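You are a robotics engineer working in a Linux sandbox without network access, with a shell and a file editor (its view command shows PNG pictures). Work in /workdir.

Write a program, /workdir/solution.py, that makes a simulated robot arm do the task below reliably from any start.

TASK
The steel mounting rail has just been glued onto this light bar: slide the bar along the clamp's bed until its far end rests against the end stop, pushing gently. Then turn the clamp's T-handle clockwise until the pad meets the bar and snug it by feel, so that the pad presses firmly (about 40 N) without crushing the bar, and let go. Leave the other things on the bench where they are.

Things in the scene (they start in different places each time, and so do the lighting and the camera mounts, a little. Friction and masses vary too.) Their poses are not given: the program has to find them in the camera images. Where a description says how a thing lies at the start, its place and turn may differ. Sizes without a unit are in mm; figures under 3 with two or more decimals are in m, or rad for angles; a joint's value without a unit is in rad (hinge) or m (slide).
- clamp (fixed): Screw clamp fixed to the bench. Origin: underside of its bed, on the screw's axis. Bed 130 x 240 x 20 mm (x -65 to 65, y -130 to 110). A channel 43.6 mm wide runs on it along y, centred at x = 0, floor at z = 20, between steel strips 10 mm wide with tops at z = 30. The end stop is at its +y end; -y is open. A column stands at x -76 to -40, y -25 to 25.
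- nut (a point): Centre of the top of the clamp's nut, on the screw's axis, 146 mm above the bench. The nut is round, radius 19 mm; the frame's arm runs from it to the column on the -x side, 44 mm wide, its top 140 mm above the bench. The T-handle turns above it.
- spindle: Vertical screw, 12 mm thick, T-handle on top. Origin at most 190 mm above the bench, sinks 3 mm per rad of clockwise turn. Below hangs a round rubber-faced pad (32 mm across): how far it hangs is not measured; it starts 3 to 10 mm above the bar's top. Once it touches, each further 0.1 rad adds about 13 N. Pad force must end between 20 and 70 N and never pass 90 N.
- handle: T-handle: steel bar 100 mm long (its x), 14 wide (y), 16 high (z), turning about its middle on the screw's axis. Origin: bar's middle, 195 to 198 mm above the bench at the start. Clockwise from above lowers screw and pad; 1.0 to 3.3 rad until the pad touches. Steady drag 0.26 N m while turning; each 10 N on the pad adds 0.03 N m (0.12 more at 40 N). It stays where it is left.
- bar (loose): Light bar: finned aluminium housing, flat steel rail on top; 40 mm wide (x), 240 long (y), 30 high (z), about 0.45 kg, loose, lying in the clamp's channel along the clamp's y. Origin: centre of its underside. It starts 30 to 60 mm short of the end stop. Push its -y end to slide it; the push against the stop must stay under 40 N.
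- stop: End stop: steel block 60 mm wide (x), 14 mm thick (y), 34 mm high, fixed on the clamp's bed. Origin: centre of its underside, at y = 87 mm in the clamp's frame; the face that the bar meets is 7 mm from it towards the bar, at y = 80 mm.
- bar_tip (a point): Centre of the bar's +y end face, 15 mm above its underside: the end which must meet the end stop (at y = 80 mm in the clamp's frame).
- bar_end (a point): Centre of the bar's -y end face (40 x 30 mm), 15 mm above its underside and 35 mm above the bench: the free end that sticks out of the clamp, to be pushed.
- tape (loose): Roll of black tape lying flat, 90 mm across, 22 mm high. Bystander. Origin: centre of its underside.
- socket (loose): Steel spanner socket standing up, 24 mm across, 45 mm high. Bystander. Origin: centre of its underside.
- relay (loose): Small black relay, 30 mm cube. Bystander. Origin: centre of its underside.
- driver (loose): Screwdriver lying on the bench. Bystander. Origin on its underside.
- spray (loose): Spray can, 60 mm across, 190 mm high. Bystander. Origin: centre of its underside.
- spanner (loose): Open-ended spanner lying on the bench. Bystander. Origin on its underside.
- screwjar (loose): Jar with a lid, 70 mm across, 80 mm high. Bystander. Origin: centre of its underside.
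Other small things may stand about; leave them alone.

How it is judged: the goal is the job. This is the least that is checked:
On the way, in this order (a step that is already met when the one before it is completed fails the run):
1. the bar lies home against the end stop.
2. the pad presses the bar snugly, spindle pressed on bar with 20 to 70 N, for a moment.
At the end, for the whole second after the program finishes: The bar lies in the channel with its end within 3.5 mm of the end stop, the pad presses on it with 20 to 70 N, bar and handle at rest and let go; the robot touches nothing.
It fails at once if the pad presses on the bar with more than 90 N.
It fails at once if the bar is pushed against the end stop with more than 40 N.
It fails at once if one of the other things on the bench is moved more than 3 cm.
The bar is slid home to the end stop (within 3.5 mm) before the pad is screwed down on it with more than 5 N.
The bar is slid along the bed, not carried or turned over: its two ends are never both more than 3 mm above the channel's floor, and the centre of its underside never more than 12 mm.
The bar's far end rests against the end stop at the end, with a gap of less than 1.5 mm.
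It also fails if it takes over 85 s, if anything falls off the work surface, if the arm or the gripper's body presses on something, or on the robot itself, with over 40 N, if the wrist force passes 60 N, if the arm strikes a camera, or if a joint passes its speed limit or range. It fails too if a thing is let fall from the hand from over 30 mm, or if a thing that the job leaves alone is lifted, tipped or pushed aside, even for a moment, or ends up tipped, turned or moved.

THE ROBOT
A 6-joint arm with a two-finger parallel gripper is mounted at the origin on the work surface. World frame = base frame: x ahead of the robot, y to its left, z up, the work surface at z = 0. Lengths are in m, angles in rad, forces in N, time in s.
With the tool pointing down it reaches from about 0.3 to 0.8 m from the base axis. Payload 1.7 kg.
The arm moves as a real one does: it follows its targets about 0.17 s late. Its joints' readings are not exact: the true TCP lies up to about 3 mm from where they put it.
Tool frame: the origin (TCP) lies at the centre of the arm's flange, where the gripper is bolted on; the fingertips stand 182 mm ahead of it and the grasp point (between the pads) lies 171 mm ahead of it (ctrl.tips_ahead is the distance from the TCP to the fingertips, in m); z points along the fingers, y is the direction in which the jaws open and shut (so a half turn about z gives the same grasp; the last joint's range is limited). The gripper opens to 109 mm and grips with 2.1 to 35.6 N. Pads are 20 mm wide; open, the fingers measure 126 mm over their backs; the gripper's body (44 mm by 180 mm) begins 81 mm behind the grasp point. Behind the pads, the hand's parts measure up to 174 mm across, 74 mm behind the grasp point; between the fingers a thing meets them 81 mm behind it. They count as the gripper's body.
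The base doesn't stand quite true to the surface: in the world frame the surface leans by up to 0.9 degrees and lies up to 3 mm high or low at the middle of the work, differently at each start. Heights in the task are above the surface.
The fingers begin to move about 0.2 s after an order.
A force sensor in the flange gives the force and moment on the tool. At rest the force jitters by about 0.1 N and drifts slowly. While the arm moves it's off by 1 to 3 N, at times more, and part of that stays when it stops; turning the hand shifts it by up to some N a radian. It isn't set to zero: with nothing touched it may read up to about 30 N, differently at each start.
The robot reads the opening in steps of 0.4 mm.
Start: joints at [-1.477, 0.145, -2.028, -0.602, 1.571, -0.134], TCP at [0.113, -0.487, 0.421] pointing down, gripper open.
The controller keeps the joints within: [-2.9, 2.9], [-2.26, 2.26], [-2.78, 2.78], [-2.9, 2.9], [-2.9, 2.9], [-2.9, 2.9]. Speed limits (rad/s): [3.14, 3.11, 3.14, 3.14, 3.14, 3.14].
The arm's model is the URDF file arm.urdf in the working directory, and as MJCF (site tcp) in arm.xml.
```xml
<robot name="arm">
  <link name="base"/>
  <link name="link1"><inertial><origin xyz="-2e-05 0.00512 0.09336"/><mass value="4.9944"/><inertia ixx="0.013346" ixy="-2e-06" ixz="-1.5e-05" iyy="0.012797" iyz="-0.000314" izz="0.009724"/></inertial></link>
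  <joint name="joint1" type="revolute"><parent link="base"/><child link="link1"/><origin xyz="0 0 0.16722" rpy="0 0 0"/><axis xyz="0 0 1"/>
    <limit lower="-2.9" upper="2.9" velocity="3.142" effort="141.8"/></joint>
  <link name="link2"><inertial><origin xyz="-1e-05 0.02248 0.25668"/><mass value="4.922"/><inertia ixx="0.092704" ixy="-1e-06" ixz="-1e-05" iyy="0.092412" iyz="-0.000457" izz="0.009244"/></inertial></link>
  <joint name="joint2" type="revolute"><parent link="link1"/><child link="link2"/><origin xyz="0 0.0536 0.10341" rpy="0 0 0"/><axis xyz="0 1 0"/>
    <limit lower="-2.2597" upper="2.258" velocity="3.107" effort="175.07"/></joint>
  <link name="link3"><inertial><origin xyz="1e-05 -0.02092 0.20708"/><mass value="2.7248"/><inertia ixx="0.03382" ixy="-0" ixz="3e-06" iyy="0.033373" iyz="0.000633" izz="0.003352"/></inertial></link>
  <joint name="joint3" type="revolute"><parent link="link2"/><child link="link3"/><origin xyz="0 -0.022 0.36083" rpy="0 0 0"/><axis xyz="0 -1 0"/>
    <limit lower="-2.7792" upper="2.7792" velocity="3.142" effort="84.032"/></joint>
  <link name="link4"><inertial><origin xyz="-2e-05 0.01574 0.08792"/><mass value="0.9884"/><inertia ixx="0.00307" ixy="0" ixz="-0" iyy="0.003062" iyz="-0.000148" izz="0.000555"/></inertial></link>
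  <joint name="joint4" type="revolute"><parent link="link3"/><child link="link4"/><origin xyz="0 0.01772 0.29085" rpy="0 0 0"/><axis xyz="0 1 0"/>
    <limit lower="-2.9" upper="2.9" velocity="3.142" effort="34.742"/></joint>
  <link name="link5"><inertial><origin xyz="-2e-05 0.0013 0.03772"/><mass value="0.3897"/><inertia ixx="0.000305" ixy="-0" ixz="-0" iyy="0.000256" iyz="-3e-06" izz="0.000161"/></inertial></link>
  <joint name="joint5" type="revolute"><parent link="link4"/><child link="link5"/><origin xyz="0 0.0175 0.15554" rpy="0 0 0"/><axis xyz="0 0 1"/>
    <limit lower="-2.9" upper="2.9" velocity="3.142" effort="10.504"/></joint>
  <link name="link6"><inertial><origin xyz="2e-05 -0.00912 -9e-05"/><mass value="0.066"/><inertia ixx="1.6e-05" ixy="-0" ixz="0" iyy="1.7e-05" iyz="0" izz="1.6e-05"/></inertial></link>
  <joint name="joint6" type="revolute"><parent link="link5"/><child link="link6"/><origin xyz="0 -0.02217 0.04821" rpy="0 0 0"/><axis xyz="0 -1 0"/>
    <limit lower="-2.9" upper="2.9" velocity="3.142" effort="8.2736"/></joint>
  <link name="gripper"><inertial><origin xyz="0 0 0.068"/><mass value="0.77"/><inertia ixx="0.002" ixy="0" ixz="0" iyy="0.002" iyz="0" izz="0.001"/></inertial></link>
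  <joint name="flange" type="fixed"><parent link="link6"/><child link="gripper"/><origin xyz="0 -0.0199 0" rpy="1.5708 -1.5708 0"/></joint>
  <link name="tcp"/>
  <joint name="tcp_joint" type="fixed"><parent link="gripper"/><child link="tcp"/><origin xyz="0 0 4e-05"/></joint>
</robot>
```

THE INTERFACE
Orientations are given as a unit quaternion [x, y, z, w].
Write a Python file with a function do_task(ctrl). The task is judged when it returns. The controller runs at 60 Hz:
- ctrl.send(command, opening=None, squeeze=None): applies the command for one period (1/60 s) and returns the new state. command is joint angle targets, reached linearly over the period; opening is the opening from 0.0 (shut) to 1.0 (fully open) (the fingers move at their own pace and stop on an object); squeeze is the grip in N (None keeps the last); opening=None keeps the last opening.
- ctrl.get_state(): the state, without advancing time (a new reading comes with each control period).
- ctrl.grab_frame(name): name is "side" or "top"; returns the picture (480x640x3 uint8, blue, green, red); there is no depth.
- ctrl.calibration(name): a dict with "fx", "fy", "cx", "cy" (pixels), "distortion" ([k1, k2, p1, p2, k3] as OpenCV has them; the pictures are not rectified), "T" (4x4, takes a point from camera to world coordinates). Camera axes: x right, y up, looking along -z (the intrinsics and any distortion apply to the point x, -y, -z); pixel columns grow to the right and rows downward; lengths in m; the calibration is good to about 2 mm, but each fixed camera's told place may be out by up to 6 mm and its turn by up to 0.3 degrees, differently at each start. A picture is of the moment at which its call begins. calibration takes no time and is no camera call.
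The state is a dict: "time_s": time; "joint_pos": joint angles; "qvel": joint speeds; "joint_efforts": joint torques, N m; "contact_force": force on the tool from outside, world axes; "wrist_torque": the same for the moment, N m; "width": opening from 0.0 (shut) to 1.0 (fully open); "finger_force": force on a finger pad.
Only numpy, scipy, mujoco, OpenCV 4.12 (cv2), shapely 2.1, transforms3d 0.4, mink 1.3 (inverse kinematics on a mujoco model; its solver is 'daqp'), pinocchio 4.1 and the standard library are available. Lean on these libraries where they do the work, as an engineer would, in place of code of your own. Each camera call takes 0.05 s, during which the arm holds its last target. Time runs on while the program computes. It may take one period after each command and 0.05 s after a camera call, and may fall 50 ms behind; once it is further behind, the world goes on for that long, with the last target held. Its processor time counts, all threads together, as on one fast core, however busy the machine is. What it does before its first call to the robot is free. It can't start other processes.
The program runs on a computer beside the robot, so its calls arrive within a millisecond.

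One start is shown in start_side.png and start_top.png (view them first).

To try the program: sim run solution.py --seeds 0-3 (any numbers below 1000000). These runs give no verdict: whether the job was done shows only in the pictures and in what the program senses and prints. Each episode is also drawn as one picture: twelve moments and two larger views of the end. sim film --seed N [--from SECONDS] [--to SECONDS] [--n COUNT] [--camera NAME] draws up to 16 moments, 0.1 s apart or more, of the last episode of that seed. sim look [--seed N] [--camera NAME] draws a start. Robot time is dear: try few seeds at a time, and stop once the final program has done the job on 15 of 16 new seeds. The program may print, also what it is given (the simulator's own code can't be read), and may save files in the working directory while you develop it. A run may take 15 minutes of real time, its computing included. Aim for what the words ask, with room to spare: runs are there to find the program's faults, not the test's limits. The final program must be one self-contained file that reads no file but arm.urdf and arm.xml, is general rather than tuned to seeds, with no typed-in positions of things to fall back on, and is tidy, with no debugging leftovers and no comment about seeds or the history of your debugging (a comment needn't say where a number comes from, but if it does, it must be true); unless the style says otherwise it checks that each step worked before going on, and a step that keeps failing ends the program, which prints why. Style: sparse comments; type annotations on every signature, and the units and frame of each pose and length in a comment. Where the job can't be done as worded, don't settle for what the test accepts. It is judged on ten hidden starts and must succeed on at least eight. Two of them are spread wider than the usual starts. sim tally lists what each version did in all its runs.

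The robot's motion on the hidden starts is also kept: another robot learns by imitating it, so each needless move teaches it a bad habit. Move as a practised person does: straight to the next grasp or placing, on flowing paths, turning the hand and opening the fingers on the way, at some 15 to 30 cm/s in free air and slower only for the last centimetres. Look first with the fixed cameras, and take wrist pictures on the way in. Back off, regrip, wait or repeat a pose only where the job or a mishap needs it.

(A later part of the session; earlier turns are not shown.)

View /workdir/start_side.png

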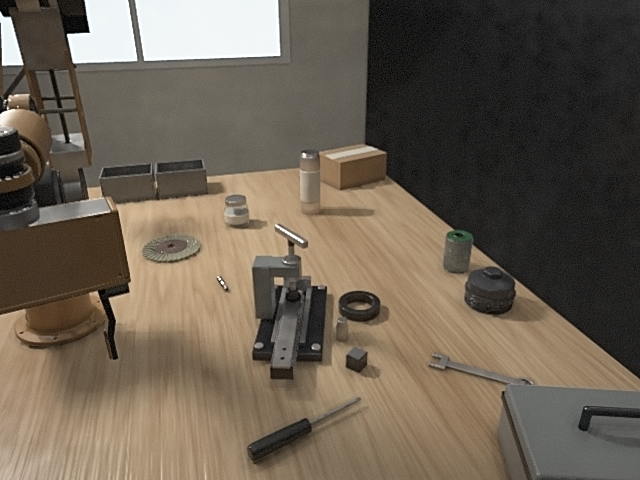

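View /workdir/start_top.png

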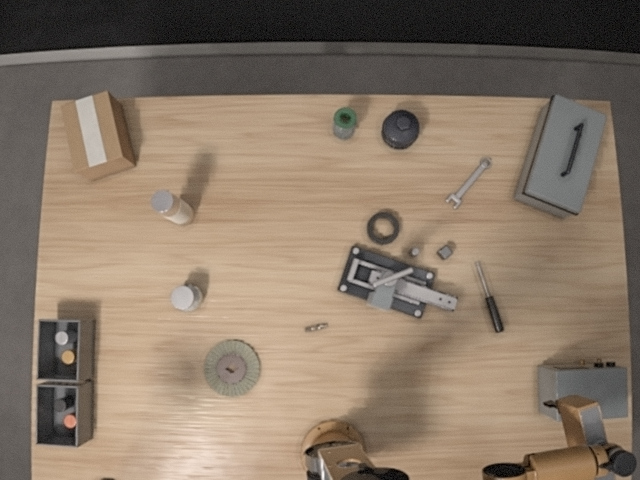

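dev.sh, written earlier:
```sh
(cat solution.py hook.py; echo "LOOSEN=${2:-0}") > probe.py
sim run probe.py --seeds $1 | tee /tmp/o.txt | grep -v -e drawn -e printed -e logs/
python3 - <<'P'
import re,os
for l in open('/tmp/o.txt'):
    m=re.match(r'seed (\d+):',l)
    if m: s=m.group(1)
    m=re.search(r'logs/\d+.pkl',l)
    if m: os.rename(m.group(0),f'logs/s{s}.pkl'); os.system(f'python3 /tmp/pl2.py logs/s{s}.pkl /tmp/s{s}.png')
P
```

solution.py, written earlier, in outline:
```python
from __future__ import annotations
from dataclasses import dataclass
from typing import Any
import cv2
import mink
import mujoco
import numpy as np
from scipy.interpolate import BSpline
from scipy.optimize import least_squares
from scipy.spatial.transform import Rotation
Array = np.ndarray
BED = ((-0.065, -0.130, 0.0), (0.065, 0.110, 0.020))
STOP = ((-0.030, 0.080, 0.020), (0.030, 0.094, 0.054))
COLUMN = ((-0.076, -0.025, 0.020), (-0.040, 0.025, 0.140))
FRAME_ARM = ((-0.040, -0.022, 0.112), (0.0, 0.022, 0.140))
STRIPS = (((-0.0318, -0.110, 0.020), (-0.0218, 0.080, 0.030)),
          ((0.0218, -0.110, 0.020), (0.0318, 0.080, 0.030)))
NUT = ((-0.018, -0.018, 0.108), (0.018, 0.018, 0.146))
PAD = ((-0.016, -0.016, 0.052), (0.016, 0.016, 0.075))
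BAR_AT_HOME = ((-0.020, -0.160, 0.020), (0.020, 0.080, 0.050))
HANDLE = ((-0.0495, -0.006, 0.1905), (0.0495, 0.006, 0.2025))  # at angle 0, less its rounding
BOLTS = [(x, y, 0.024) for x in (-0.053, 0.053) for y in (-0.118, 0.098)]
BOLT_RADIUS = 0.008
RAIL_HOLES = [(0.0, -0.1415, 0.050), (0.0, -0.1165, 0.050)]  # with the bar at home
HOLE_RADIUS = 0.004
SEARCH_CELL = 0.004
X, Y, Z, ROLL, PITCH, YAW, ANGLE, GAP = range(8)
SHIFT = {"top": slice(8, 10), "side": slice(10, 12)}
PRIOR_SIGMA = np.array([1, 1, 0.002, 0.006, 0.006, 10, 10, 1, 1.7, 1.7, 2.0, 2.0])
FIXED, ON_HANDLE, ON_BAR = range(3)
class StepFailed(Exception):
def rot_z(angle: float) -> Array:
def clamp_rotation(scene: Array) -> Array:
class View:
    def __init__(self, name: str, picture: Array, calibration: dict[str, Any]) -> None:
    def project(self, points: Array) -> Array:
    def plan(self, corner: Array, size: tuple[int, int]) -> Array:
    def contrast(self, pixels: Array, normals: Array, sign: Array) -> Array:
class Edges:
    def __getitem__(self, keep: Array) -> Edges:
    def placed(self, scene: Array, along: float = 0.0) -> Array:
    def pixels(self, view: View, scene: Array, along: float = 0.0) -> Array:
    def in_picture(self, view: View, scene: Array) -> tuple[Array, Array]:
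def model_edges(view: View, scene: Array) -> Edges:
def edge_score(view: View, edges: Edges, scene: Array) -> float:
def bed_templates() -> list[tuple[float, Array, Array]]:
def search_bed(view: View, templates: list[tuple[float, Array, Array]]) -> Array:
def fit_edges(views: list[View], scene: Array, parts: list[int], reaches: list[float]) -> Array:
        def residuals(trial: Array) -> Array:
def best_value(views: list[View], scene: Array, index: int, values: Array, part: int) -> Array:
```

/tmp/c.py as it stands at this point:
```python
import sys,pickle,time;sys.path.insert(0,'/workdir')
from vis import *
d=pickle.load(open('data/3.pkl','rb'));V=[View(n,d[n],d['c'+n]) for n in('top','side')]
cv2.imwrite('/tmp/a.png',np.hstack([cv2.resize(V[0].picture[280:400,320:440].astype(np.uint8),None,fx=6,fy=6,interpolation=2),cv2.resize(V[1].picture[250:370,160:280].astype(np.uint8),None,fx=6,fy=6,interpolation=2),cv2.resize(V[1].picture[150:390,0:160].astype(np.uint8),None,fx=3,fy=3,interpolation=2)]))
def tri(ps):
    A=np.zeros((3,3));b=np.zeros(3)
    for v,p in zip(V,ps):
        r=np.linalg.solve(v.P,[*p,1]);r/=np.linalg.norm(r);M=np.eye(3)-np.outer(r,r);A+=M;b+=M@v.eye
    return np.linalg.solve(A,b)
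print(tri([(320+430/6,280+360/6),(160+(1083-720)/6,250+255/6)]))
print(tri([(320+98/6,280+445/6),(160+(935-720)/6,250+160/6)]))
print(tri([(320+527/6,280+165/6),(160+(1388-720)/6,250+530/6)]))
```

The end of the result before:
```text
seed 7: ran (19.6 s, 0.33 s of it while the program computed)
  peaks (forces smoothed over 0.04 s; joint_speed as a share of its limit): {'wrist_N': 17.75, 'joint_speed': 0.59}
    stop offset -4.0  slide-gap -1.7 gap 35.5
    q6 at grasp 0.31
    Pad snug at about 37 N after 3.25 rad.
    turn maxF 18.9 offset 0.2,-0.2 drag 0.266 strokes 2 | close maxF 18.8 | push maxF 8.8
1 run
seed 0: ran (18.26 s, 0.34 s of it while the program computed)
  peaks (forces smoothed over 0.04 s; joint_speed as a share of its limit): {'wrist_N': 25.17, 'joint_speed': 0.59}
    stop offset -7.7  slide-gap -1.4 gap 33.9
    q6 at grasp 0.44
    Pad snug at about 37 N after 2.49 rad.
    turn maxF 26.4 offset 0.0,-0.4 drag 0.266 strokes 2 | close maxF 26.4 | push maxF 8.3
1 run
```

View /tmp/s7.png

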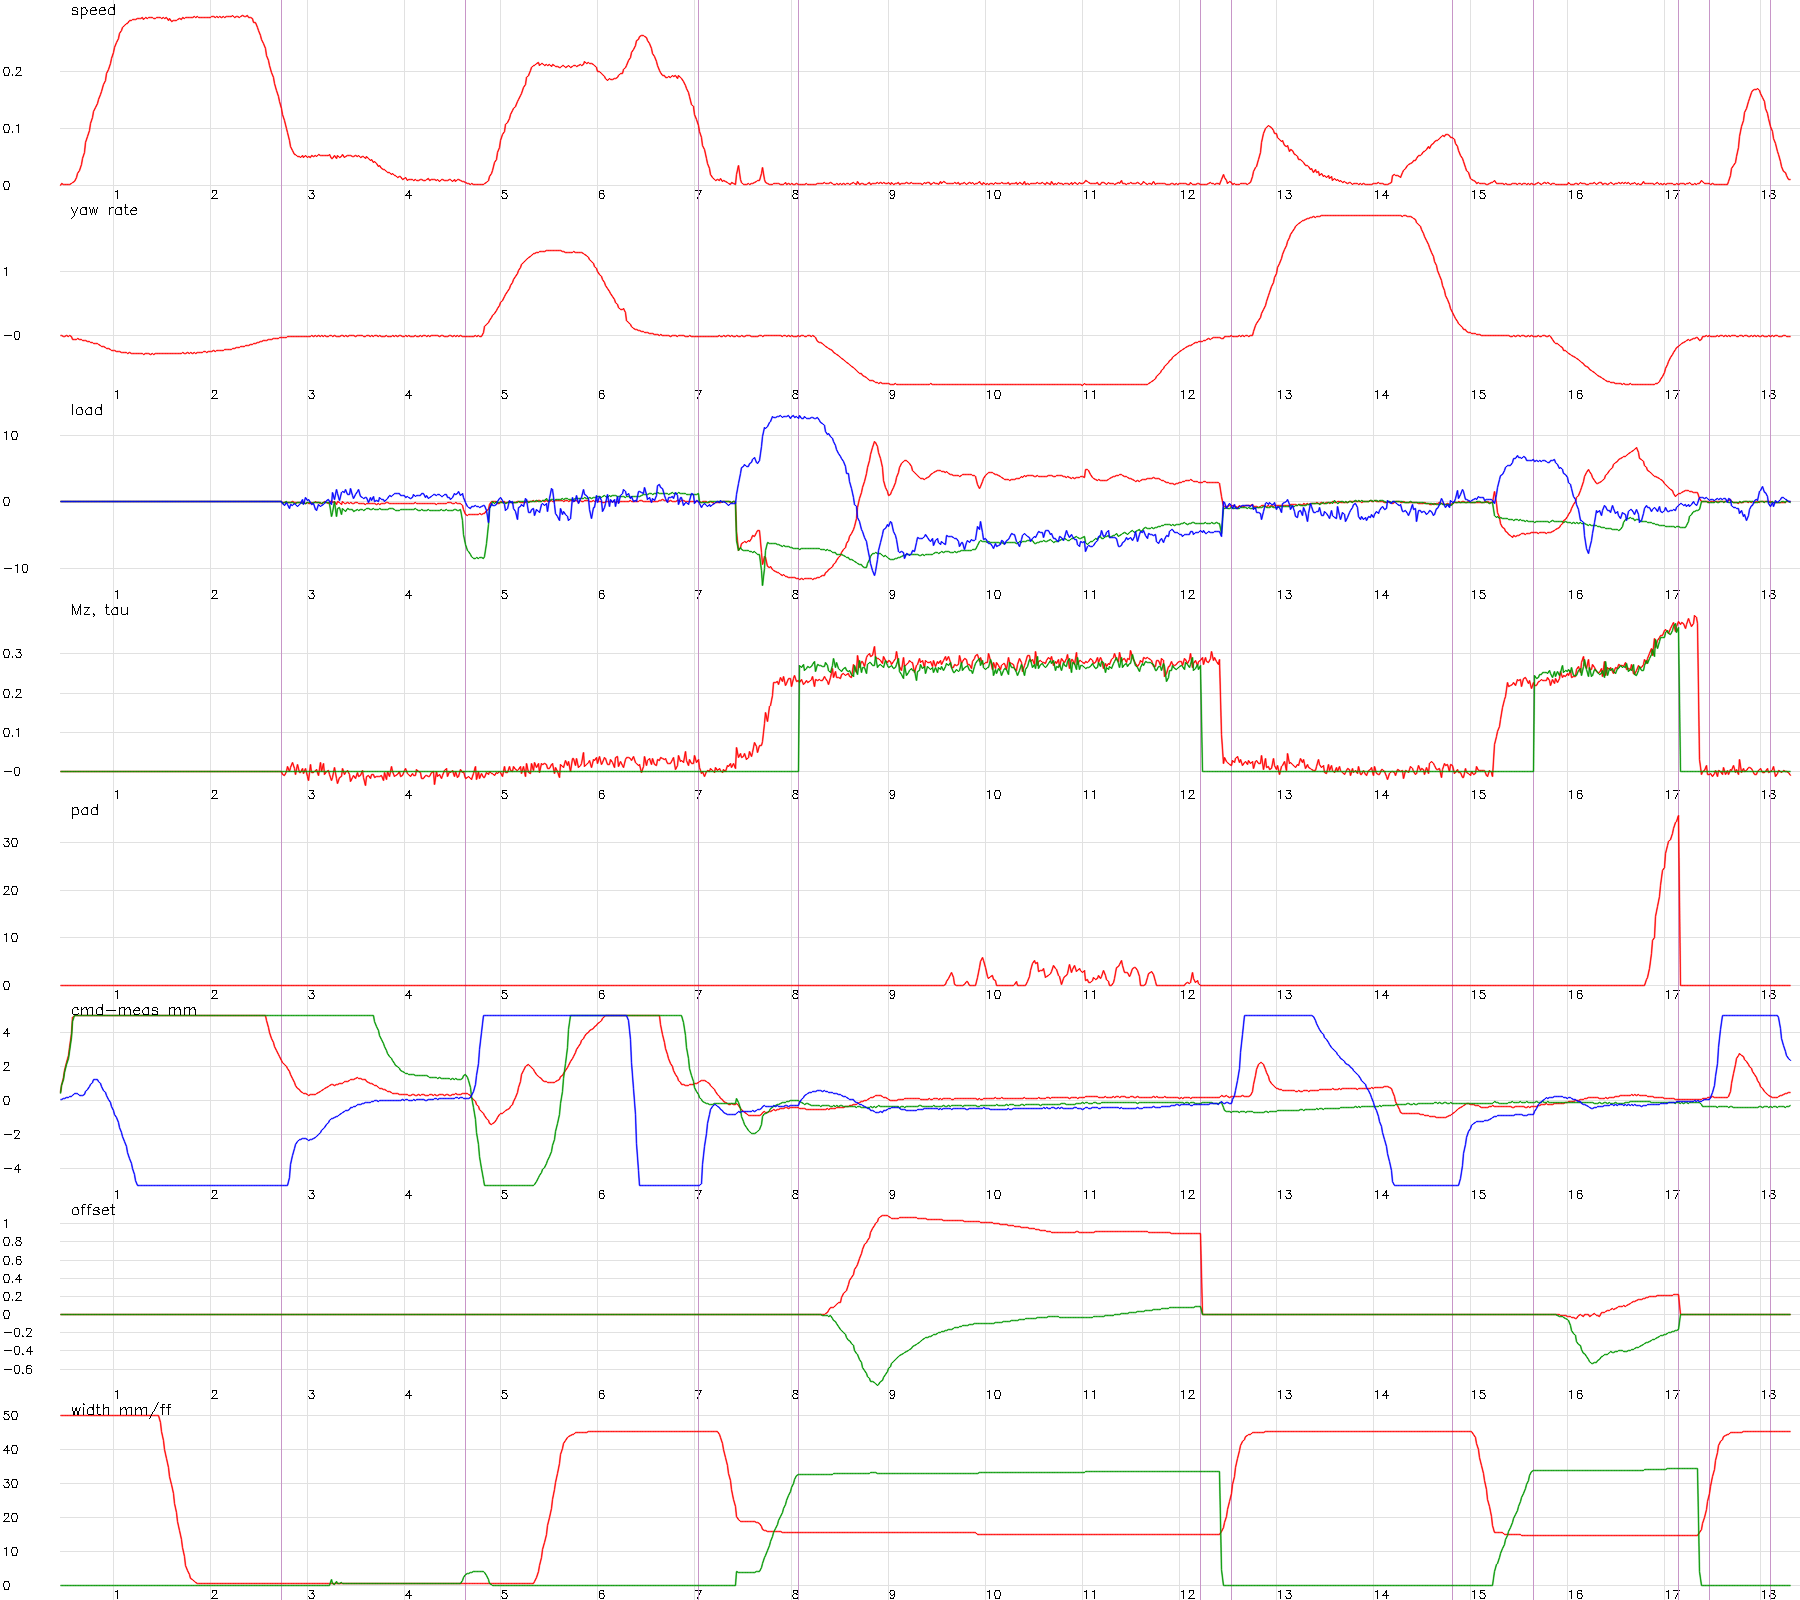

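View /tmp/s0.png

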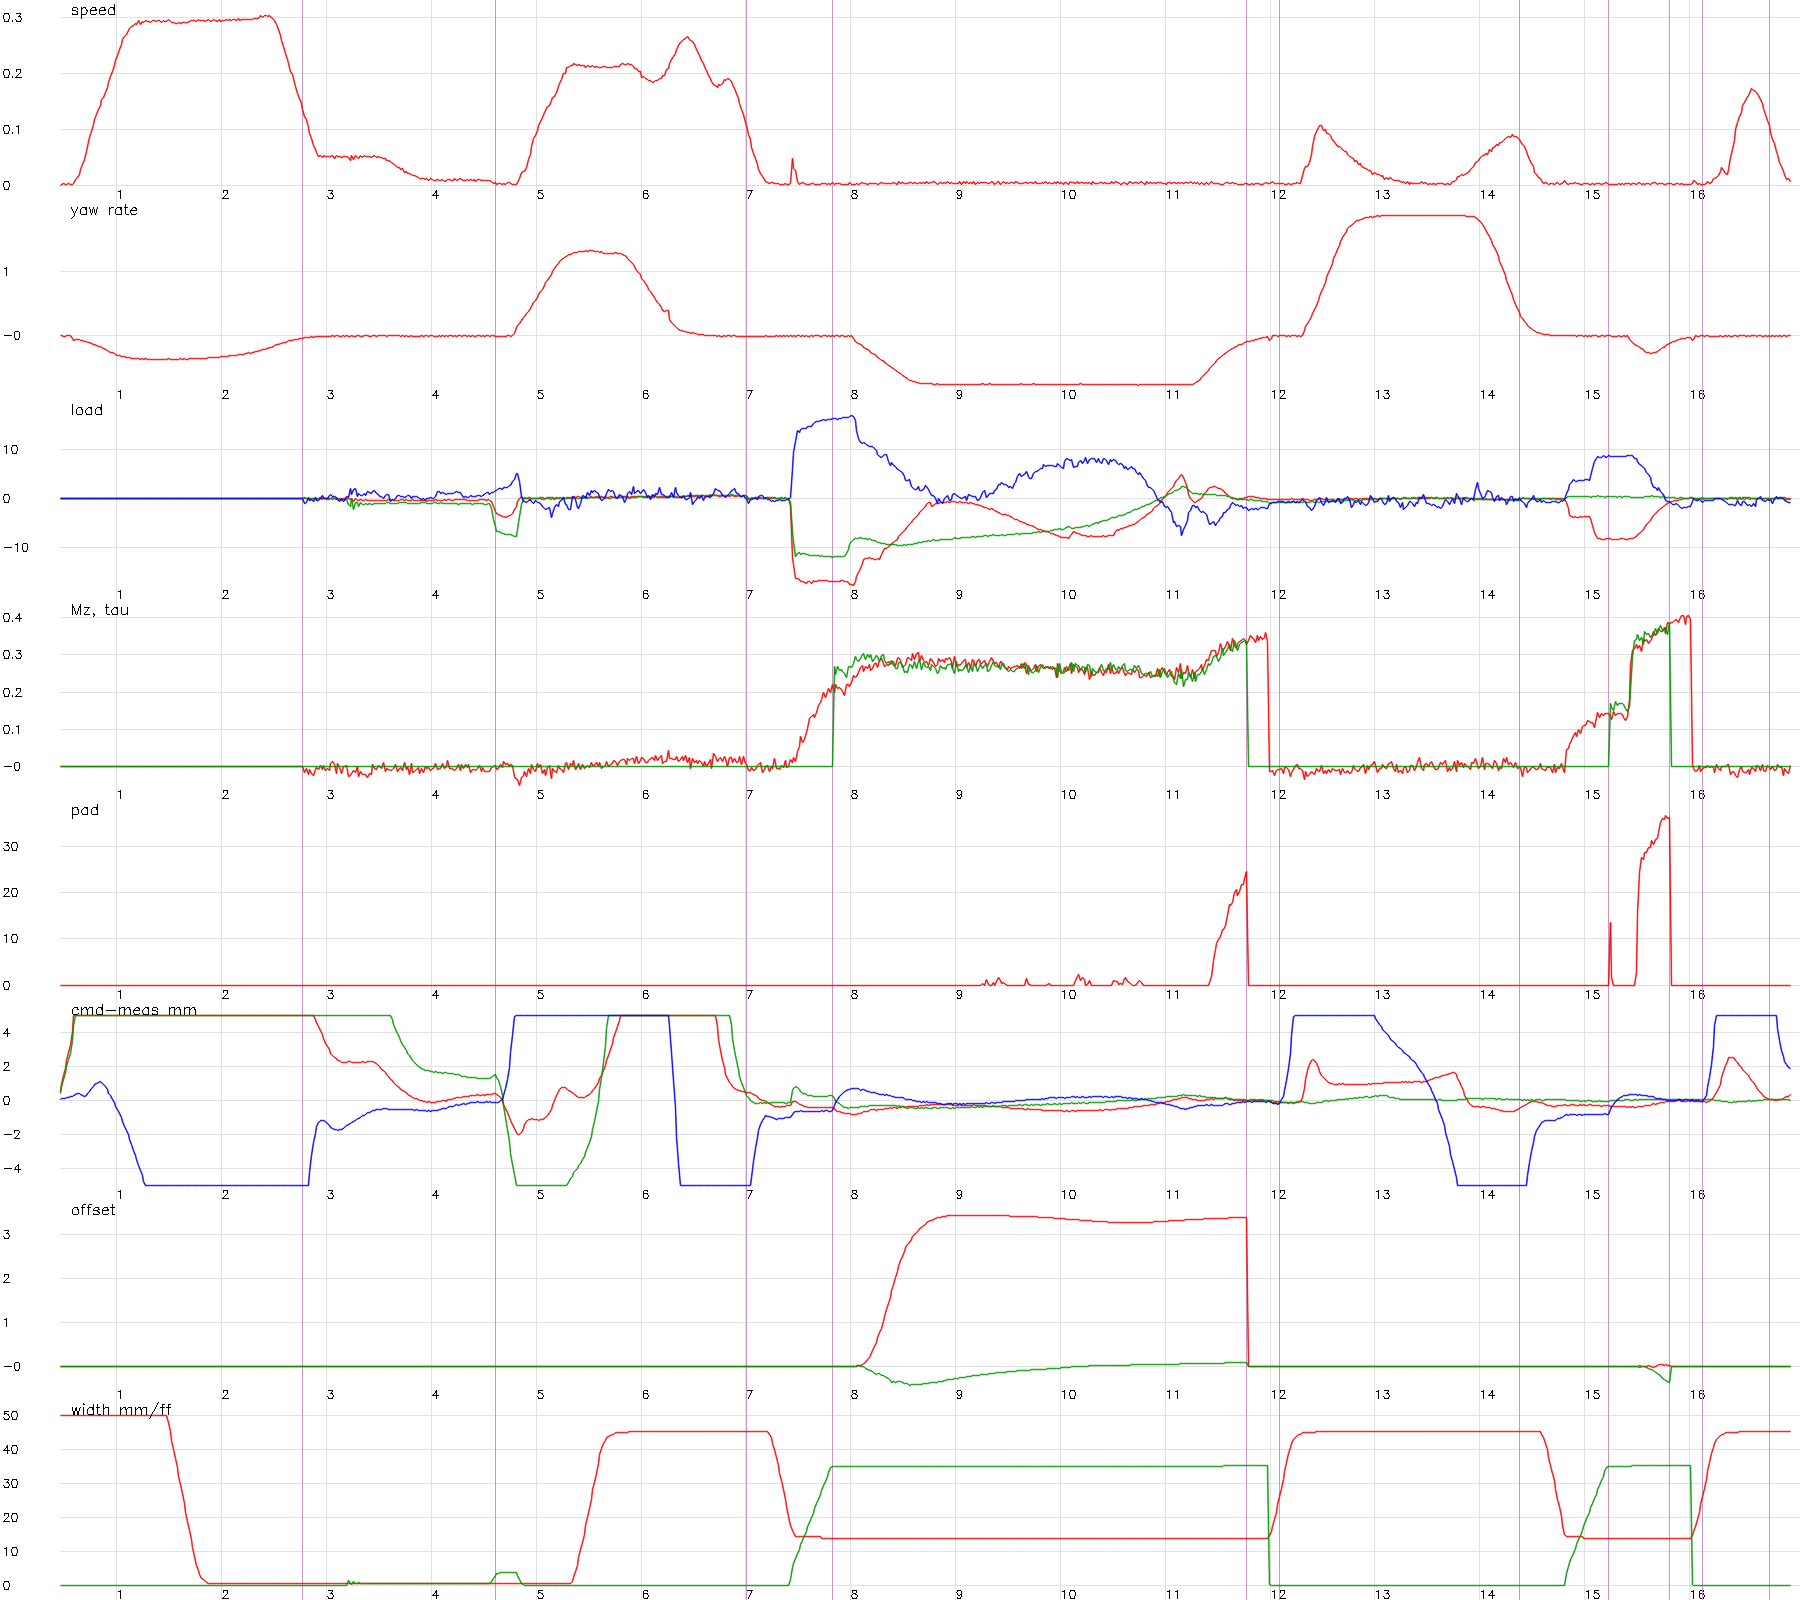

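```bash
cd /workdir; cat >> hook.py <<'E'
_w2=withdraw
def withdraw(arm):
    global HANDLE
    yaw=arm.measured()[3];_w2(arm)
    if MODE==3:
        arm.sweep([np.array([.4,-.3,.28,-1.]),np.array([.113,-.487,.24,-1.34])],.045)
        for _ in range(15): arm.step(arm.pose)
        dz=-LEAD*_INFO["screw"].turns[-1];HANDLE=tuple((x,y,z+dz) for x,y,z in HANDLE)
        V=[look(arm.ctrl,n) for n in("top","side")];s=locate(*V,bed_templates())
        print("after: gap %.1f angle %.0f error %.1f score %.2f"%(s[GAP]*1e3,np.degrees(s[ANGLE]),np.degrees((s[YAW]+s[ANGLE]-yaw+np.pi/2)%np.pi-np.pi/2),edge_score(V[0],model_edges(V[0],s),s)))
        c=V[0].project((s[:3]+[0,0,.05])[None])[0].astype(int)
        cv2.imwrite("logs/end_%d.png"%(_tm.time()*1e6),cv2.resize(V[0].picture[c[1]-40:c[1]+40,c[0]-55:c[0]+75].astype(np.uint8),None,fx=5,fy=5,interpolation=2))
E
bash dev.sh 100-105 3; python3 -c "
import cv2,glob,numpy as np
I=[cv2.imread(f) for f in sorted(glob.glob('logs/end_*'))];cv2.imwrite('/tmp/a.png',np.vstack([np.hstack(I[:3]),np.hstack(I[3:6])]))"
```

View /tmp/a.png

```text
seed 100: ran (19.13 s, 0.73 s of it while the program computed)
  peaks (forces smoothed over 0.04 s; joint_speed as a share of its limit): {'wrist_N': 14.39, 'joint_speed': 0.39}
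    stop offset 1.4  slide-gap -1.5 gap 43.0
    q6 at grasp -2.30
    Pad snug at about 37 N after 2.42 rad.
    turn maxF 15.5 offset 0.6,-0.0 drag 0.260 strokes 1 | close maxF 15.8 | push maxF 9.3
    after: gap 0.5 angle 23 error -0.6 score 0.38
seed 101: ran (17.63 s, 0.73 s of it while the program computed)
  peaks (forces smoothed over 0.04 s; joint_speed as a share of its limit): {'wrist_N': 34.55, 'joint_speed': 0.26}
    stop offset -2.2  slide-gap 0.9 gap 30.7
    q6 at grasp -2.35
    Pad snug at about 38 N after 1.57 rad.
    turn maxF 36.8 offset -1.7,-0.1 drag 0.259 strokes 1 | close maxF 36.7 | push maxF 7.7
    after: gap -0.7 angle 38 error 1.8 score 0.46
seed 102: ran (18.75 s, 0.72 s of it while the program computed)
  peaks (forces smoothed over 0.04 s; joint_speed as a share of its limit): {'wrist_N': 22.4, 'joint_speed': 0.31}
    stop offset -3.0  slide-gap 0.2 gap 45.6
    q6 at grasp -1.91
    Pad snug at about 38 N after 2.19 rad.
    turn maxF 12.9 offset -0.7,-0.0 drag 0.261 strokes 1 | close maxF 27.6 | push maxF 7.7
    after: gap -0.6 angle -5 error -1.5 score 0.44
seed 103: ran (19.63 s, 0.78 s of it while the program computed)
  peaks (forces smoothed over 0.04 s; joint_speed as a share of its limit): {'wrist_N': 12.18, 'joint_speed': 0.44}
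    stop offset -12.8  slide-gap 0.2 gap 56.1
    q6 at grasp 0.13
    Pad snug at about 35 N after 2.73 rad.
    turn maxF 15.3 offset 2.1,0.0 drag 0.260 strokes 1 | close maxF 14.1 | push maxF 7.5
    after: gap -1.2 angle 9 error 0.5 score 0.41
seed 104: ran (18.55 s, 0.68 s of it while the program computed)
  peaks (forces smoothed over 0.04 s; joint_speed as a share of its limit): {'wrist_N': 18.75, 'joint_speed': 0.33}
    stop offset -3.4  slide-gap -0.0 gap 37.1
    q6 at grasp -2.64
    Pad snug at about 37 N after 2.81 rad.
    turn maxF 17.6 offset 6.5,0.3 drag 0.256 strokes 1 | close maxF 25.8 | push maxF 8.4
    after: gap -0.3 angle -6 error -1.1 score 0.44
seed 105: ran (19.12 s, 0.69 s of it while the program computed)
  peaks (forces smoothed over 0.04 s; joint_speed as a share of its limit): {'wrist_N': 32.23, 'joint_speed': 0.32}
    stop offset -9.0  slide-gap -0.9 gap 54.4
    q6 at grasp -2.35
    Pad snug at about 38 N after 2.28 rad.
    turn maxF 25.8 offset -4.0,-0.3 drag 0.258 strokes 1 | close maxF 39.9 | push maxF 8.0
    after: gap 0.2 angle 12 error 0.1 score 0.44
6 run
```

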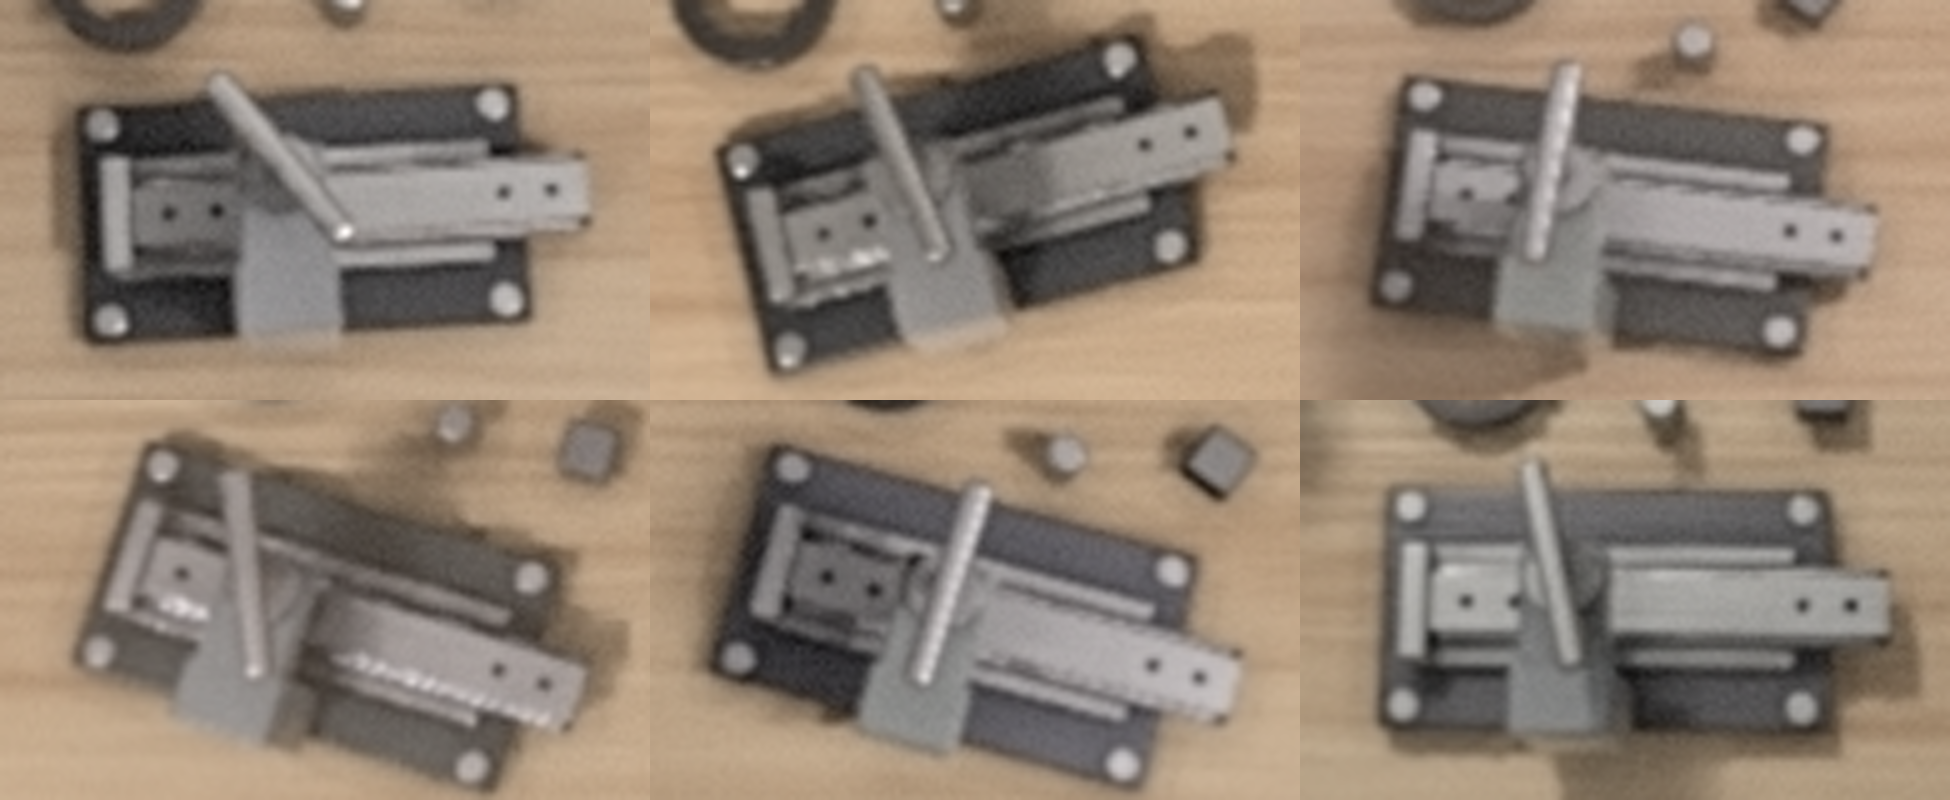

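```bash
cd /workdir; cat > /tmp/an4.py <<'E'
import sys,pickle,numpy as np;sys.path.insert(0,'/workdir')
from solution import *
np.set_printoptions(suppress=True,precision=1,linewidth=220)
for s in sys.argv[1:]:
    sc,L=pickle.load(open(f'logs/s{s}.pkl','rb'));k=np.nonzero(L[:,1]==2)[0];R=rot_z(L[k[0],5]);print(s,'yaw',L[k[0],5])
    j=k[np.argmax(L[k,17]>.5)]
    for i in range(j-2,k[-1]+45,3): print(int(L[i,1]),'cmd',(L[i,2:5]-L[k[0],2:5])@R*1e3,'meas',(L[i,6:9]-L[k[0],2:5])@R*1e3,'F',L[i,20:23]@R,'w %.1f ff %.1f Mz %.2f'%(L[i,16]*109,L[i,17],L[i,23]))
E
python3 /tmp/an4.py 101 105
```

```text
101 yaw 2.27334418964032
2 cmd [0. 0. 0.] meas [-0.3 -0.3  1.6] F [ 0.1 -0.1  0.2] w 20.3 ff 0.0 Mz 0.01
2 cmd [0.  0.4 0. ] meas [-0.4  0.2  1.2] F [ 5.6 11.5  8.2] w 16.5 ff 5.2 Mz -0.13
2 cmd [0.  0.9 0. ] meas [-0.5  0.8  1. ] F [ 9.8 21.1 14.8] w 14.9 ff 9.3 Mz -0.26
2 cmd [0.  1.1 0. ] meas [-0.6  1.   0.9] F [10.1 22.7 20.4] w 14.5 ff 13.5 Mz -0.34
2 cmd [0.  1.1 0. ] meas [-0.6  1.   0.9] F [10.4 23.3 21.1] w 14.2 ff 17.5 Mz -0.39
2 cmd [0.  1.1 0. ] meas [-0.6  1.   0.9] F [11.1 24.1 22.1] w 14.2 ff 21.4 Mz -0.38
2 cmd [0.  1.1 0. ] meas [-0.6  1.   0.9] F [11.3 24.3 23.6] w 14.2 ff 25.3 Mz -0.40
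2 cmd [0.  1.1 0. ] meas [-0.6  1.   0.9] F [11.7 24.4 24. ] w 14.2 ff 29.2 Mz -0.39
2 cmd [0.  1.1 0. ] meas [-0.6  1.   0.9] F [11.7 24.6 24.1] w 14.2 ff 33.2 Mz -0.39
3 cmd [-0.   1.3  0.4] meas [-0.6  1.   0.9] F [11.9 24.7 24.2] w 14.2 ff 34.8 Mz -0.40
3 cmd [0.  1.8 1.2] meas [-0.6  1.   0.9] F [12.  24.7 24.3] w 14.2 ff 34.8 Mz -0.41
3 cmd [0.  2.  1.7] meas [-0.6  1.   0.9] F [11.2 23.9 23.6] w 14.2 ff 34.8 Mz -0.40
3 cmd [-0.1  2.1  1.8] meas [-0.6  1.1  1. ] F [ 5.5 17.8 15.3] w 14.2 ff 34.8 Mz -0.35
3 cmd [-0.2  1.9  1.6] meas [-0.5  1.1  1. ] F [ 1.2 13.1 10.2] w 14.2 ff 34.7 Mz -0.24
3 cmd [-0.4  1.8  1.5] meas [-0.5  1.1  1. ] F [ 0.4 12.6 10.3] w 13.8 ff 34.6 Mz -0.03
3 cmd [-0.5  1.8  1.4] meas [-0.5  1.1  1.1] F [-1.7 11.9  9.6] w 13.8 ff 34.8 Mz 0.14
3 cmd [-0.6  1.7  1.3] meas [-0.6  1.1  1.1] F [-2.3 11.   8.5] w 13.8 ff 34.9 Mz 0.25
3 cmd [-0.6  1.7  1.2] meas [-0.6  1.2  1. ] F [-2.7 10.9  7.8] w 13.8 ff 34.9 Mz 0.25
3 cmd [-0.7  1.7  1.1] meas [-0.6  1.2  1. ] F [-3.1 10.8  6.1] w 13.8 ff 34.9 Mz 0.26
3 cmd [-0.7  1.7  1. ] meas [-0.6  1.3  0.9] F [-3.6 10.6  3.2] w 13.8 ff 34.9 Mz 0.26
3 cmd [-0.7  1.8  0.8] meas [-0.5  1.3  0.9] F [-4.1 10.4  1. ] w 13.8 ff 34.9 Mz 0.28
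3 cmd [-0.7  1.8  0.6] meas [-0.5  1.3  0.8] F [-4.7 10.2 -1.5] w 13.8 ff 34.9 Mz 0.29
3 cmd [-0.7  1.9  0.4] meas [-0.5  1.4  0.7] F [-6.6  7.8 -1.5] w 13.8 ff 34.9 Mz 0.26
3 cmd [-0.8  1.9  0.3] meas [-0.5  1.5  0.7] F [-8.3  6.6 -3.9] w 13.8 ff 34.9 Mz 0.28
105 yaw 2.4929521831394825
2 cmd [0. 0. 0.] meas [-0.2 -0.3  1.7] F [-0.2 -0.  -0.5] w 25.3 ff 0.0 Mz -0.01
2 cmd [-0.   0.8  0. ] meas [-0.3  0.   1.4] F [ 5.3 10.4  5.6] w 20.3 ff 4.2 Mz 0.01
2 cmd [-0.   2.2  0. ] meas [-0.4  0.3  1.2] F [2.8 9.3 7. ] w 19.5 ff 4.0 Mz 0.02
2 cmd [-0.   2.7  0. ] meas [-0.4  0.3  1.2] F [2.1 9.2 7.3] w 19.5 ff 3.9 Mz -0.00
2 cmd [-0.   2.9  0. ] meas [-0.4  0.7  0.9] F [-0.6  9.3  7.6] w 18.8 ff 4.0 Mz 0.04
2 cmd [0.  3.1 0. ] meas [-0.3  1.1  0.5] F [-2.7  9.2  7.6] w 18.0 ff 4.0 Mz 0.07
2 cmd [-0.   3.1  0. ] meas [-0.3  1.8  0.2] F [ 1.6 18.1 15. ] w 16.5 ff 7.9 Mz 0.07
2 cmd [-0.  3.  0.] meas [-0.5  2.6 -0.1] F [ 7.3 27.2 24.2] w 14.9 ff 11.8 Mz 0.09
2 cmd [-0.  3.  0.] meas [-0.5  2.8 -0. ] F [ 4.1 21.3 18.7] w 14.2 ff 15.9 Mz 0.16
2 cmd [0. 3. 0.] meas [-0.5  2.9 -0. ] F [ 2.4 18.8 16.2] w 14.2 ff 19.8 Mz 0.20
2 cmd [0.  2.9 0. ] meas [-0.5  2.9  0. ] F [ 2.5 18.8 16. ] w 14.2 ff 23.8 Mz 0.24
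2 cmd [0.  2.9 0. ] meas [-0.4  2.9  0. ] F [ 2.6 19.2 16.3] w 14.2 ff 27.8 Mz 0.24
2 cmd [0.  2.9 0. ] meas [-0.4  2.9 -0. ] F [ 2.7 19.3 16.6] w 14.2 ff 31.7 Mz 0.26
2 cmd [-0.   2.9  0. ] meas [-0.5  2.9  0. ] F [ 2.8 19.5 16.4] w 14.2 ff 34.6 Mz 0.24
3 cmd [-0.2  3.4  0.4] meas [-0.4  2.9 -0. ] F [ 2.8 19.4 16.5] w 14.2 ff 34.6 Mz 0.25
3 cmd [-0.2  3.6  0.6] meas [-0.5  2.9  0. ] F [ 2.8 19.5 16.7] w 14.2 ff 34.6 Mz 0.27
3 cmd [-0.3  3.7  0.7] meas [-0.4  2.9 -0. ] F [ 3.1 19.4 16.3] w 14.2 ff 34.6 Mz 0.25
3 cmd [-0.3  3.8  0.7] meas [-0.5  2.9  0. ] F [ 2.2 15.2 12.5] w 14.2 ff 34.6 Mz 0.26
3 cmd [-0.3  3.7  0.6] meas [-0.4  3.   0. ] F [ 0.  12.2 10.3] w 14.2 ff 34.6 Mz 0.25
3 cmd [-0.4  3.6  0.5] meas [-0.4  3.   0. ] F [ 0.3 12.1 10. ] w 14.2 ff 34.6 Mz 0.22
3 cmd [-0.4  3.6  0.4] meas [-0.4  3.  -0.1] F [ 0.5 12.5  9.4] w 14.2 ff 34.6 Mz 0.25
3 cmd [-0.4  3.6  0.3] meas [-0.4  3.1 -0.1] F [ 0.4 13.1  9.1] w 14.2 ff 34.6 Mz 0.24
3 cmd [-0.4  3.6  0.2] meas [-0.4  3.1 -0.1] F [ 0.2 13.5  9. ] w 14.2 ff 34.6 Mz 0.24
3 cmd [-0.4  3.7  0.1] meas [-0.4  3.2 -0.1] F [ 0.2 13.9  9.1] w 14.2 ff 34.6 Mz 0.24
3 cmd [-0.4  3.8  0. ] meas [-0.4  3.3 -0.2] F [ 0.2 13.8  9. ] w 14.2 ff 34.6 Mz 0.28
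3 cmd [-0.4  4.  -0.1] meas [-0.4  3.4 -0.3] F [ 0.2 14.1  9.2] w 14.2 ff 34.6 Mz 0.24
3 cmd [-0.3  4.2 -0.1] meas [-0.4  3.5 -0.4] F [ 0.3 14.  11.8] w 14.2 ff 34.6 Mz 0.25
3 cmd [-0.3  4.3 -0.2] meas [-0.4  3.7 -0.5] F [ 0.4 14.1 12.4] w 14.2 ff 34.6 Mz 0.24
```

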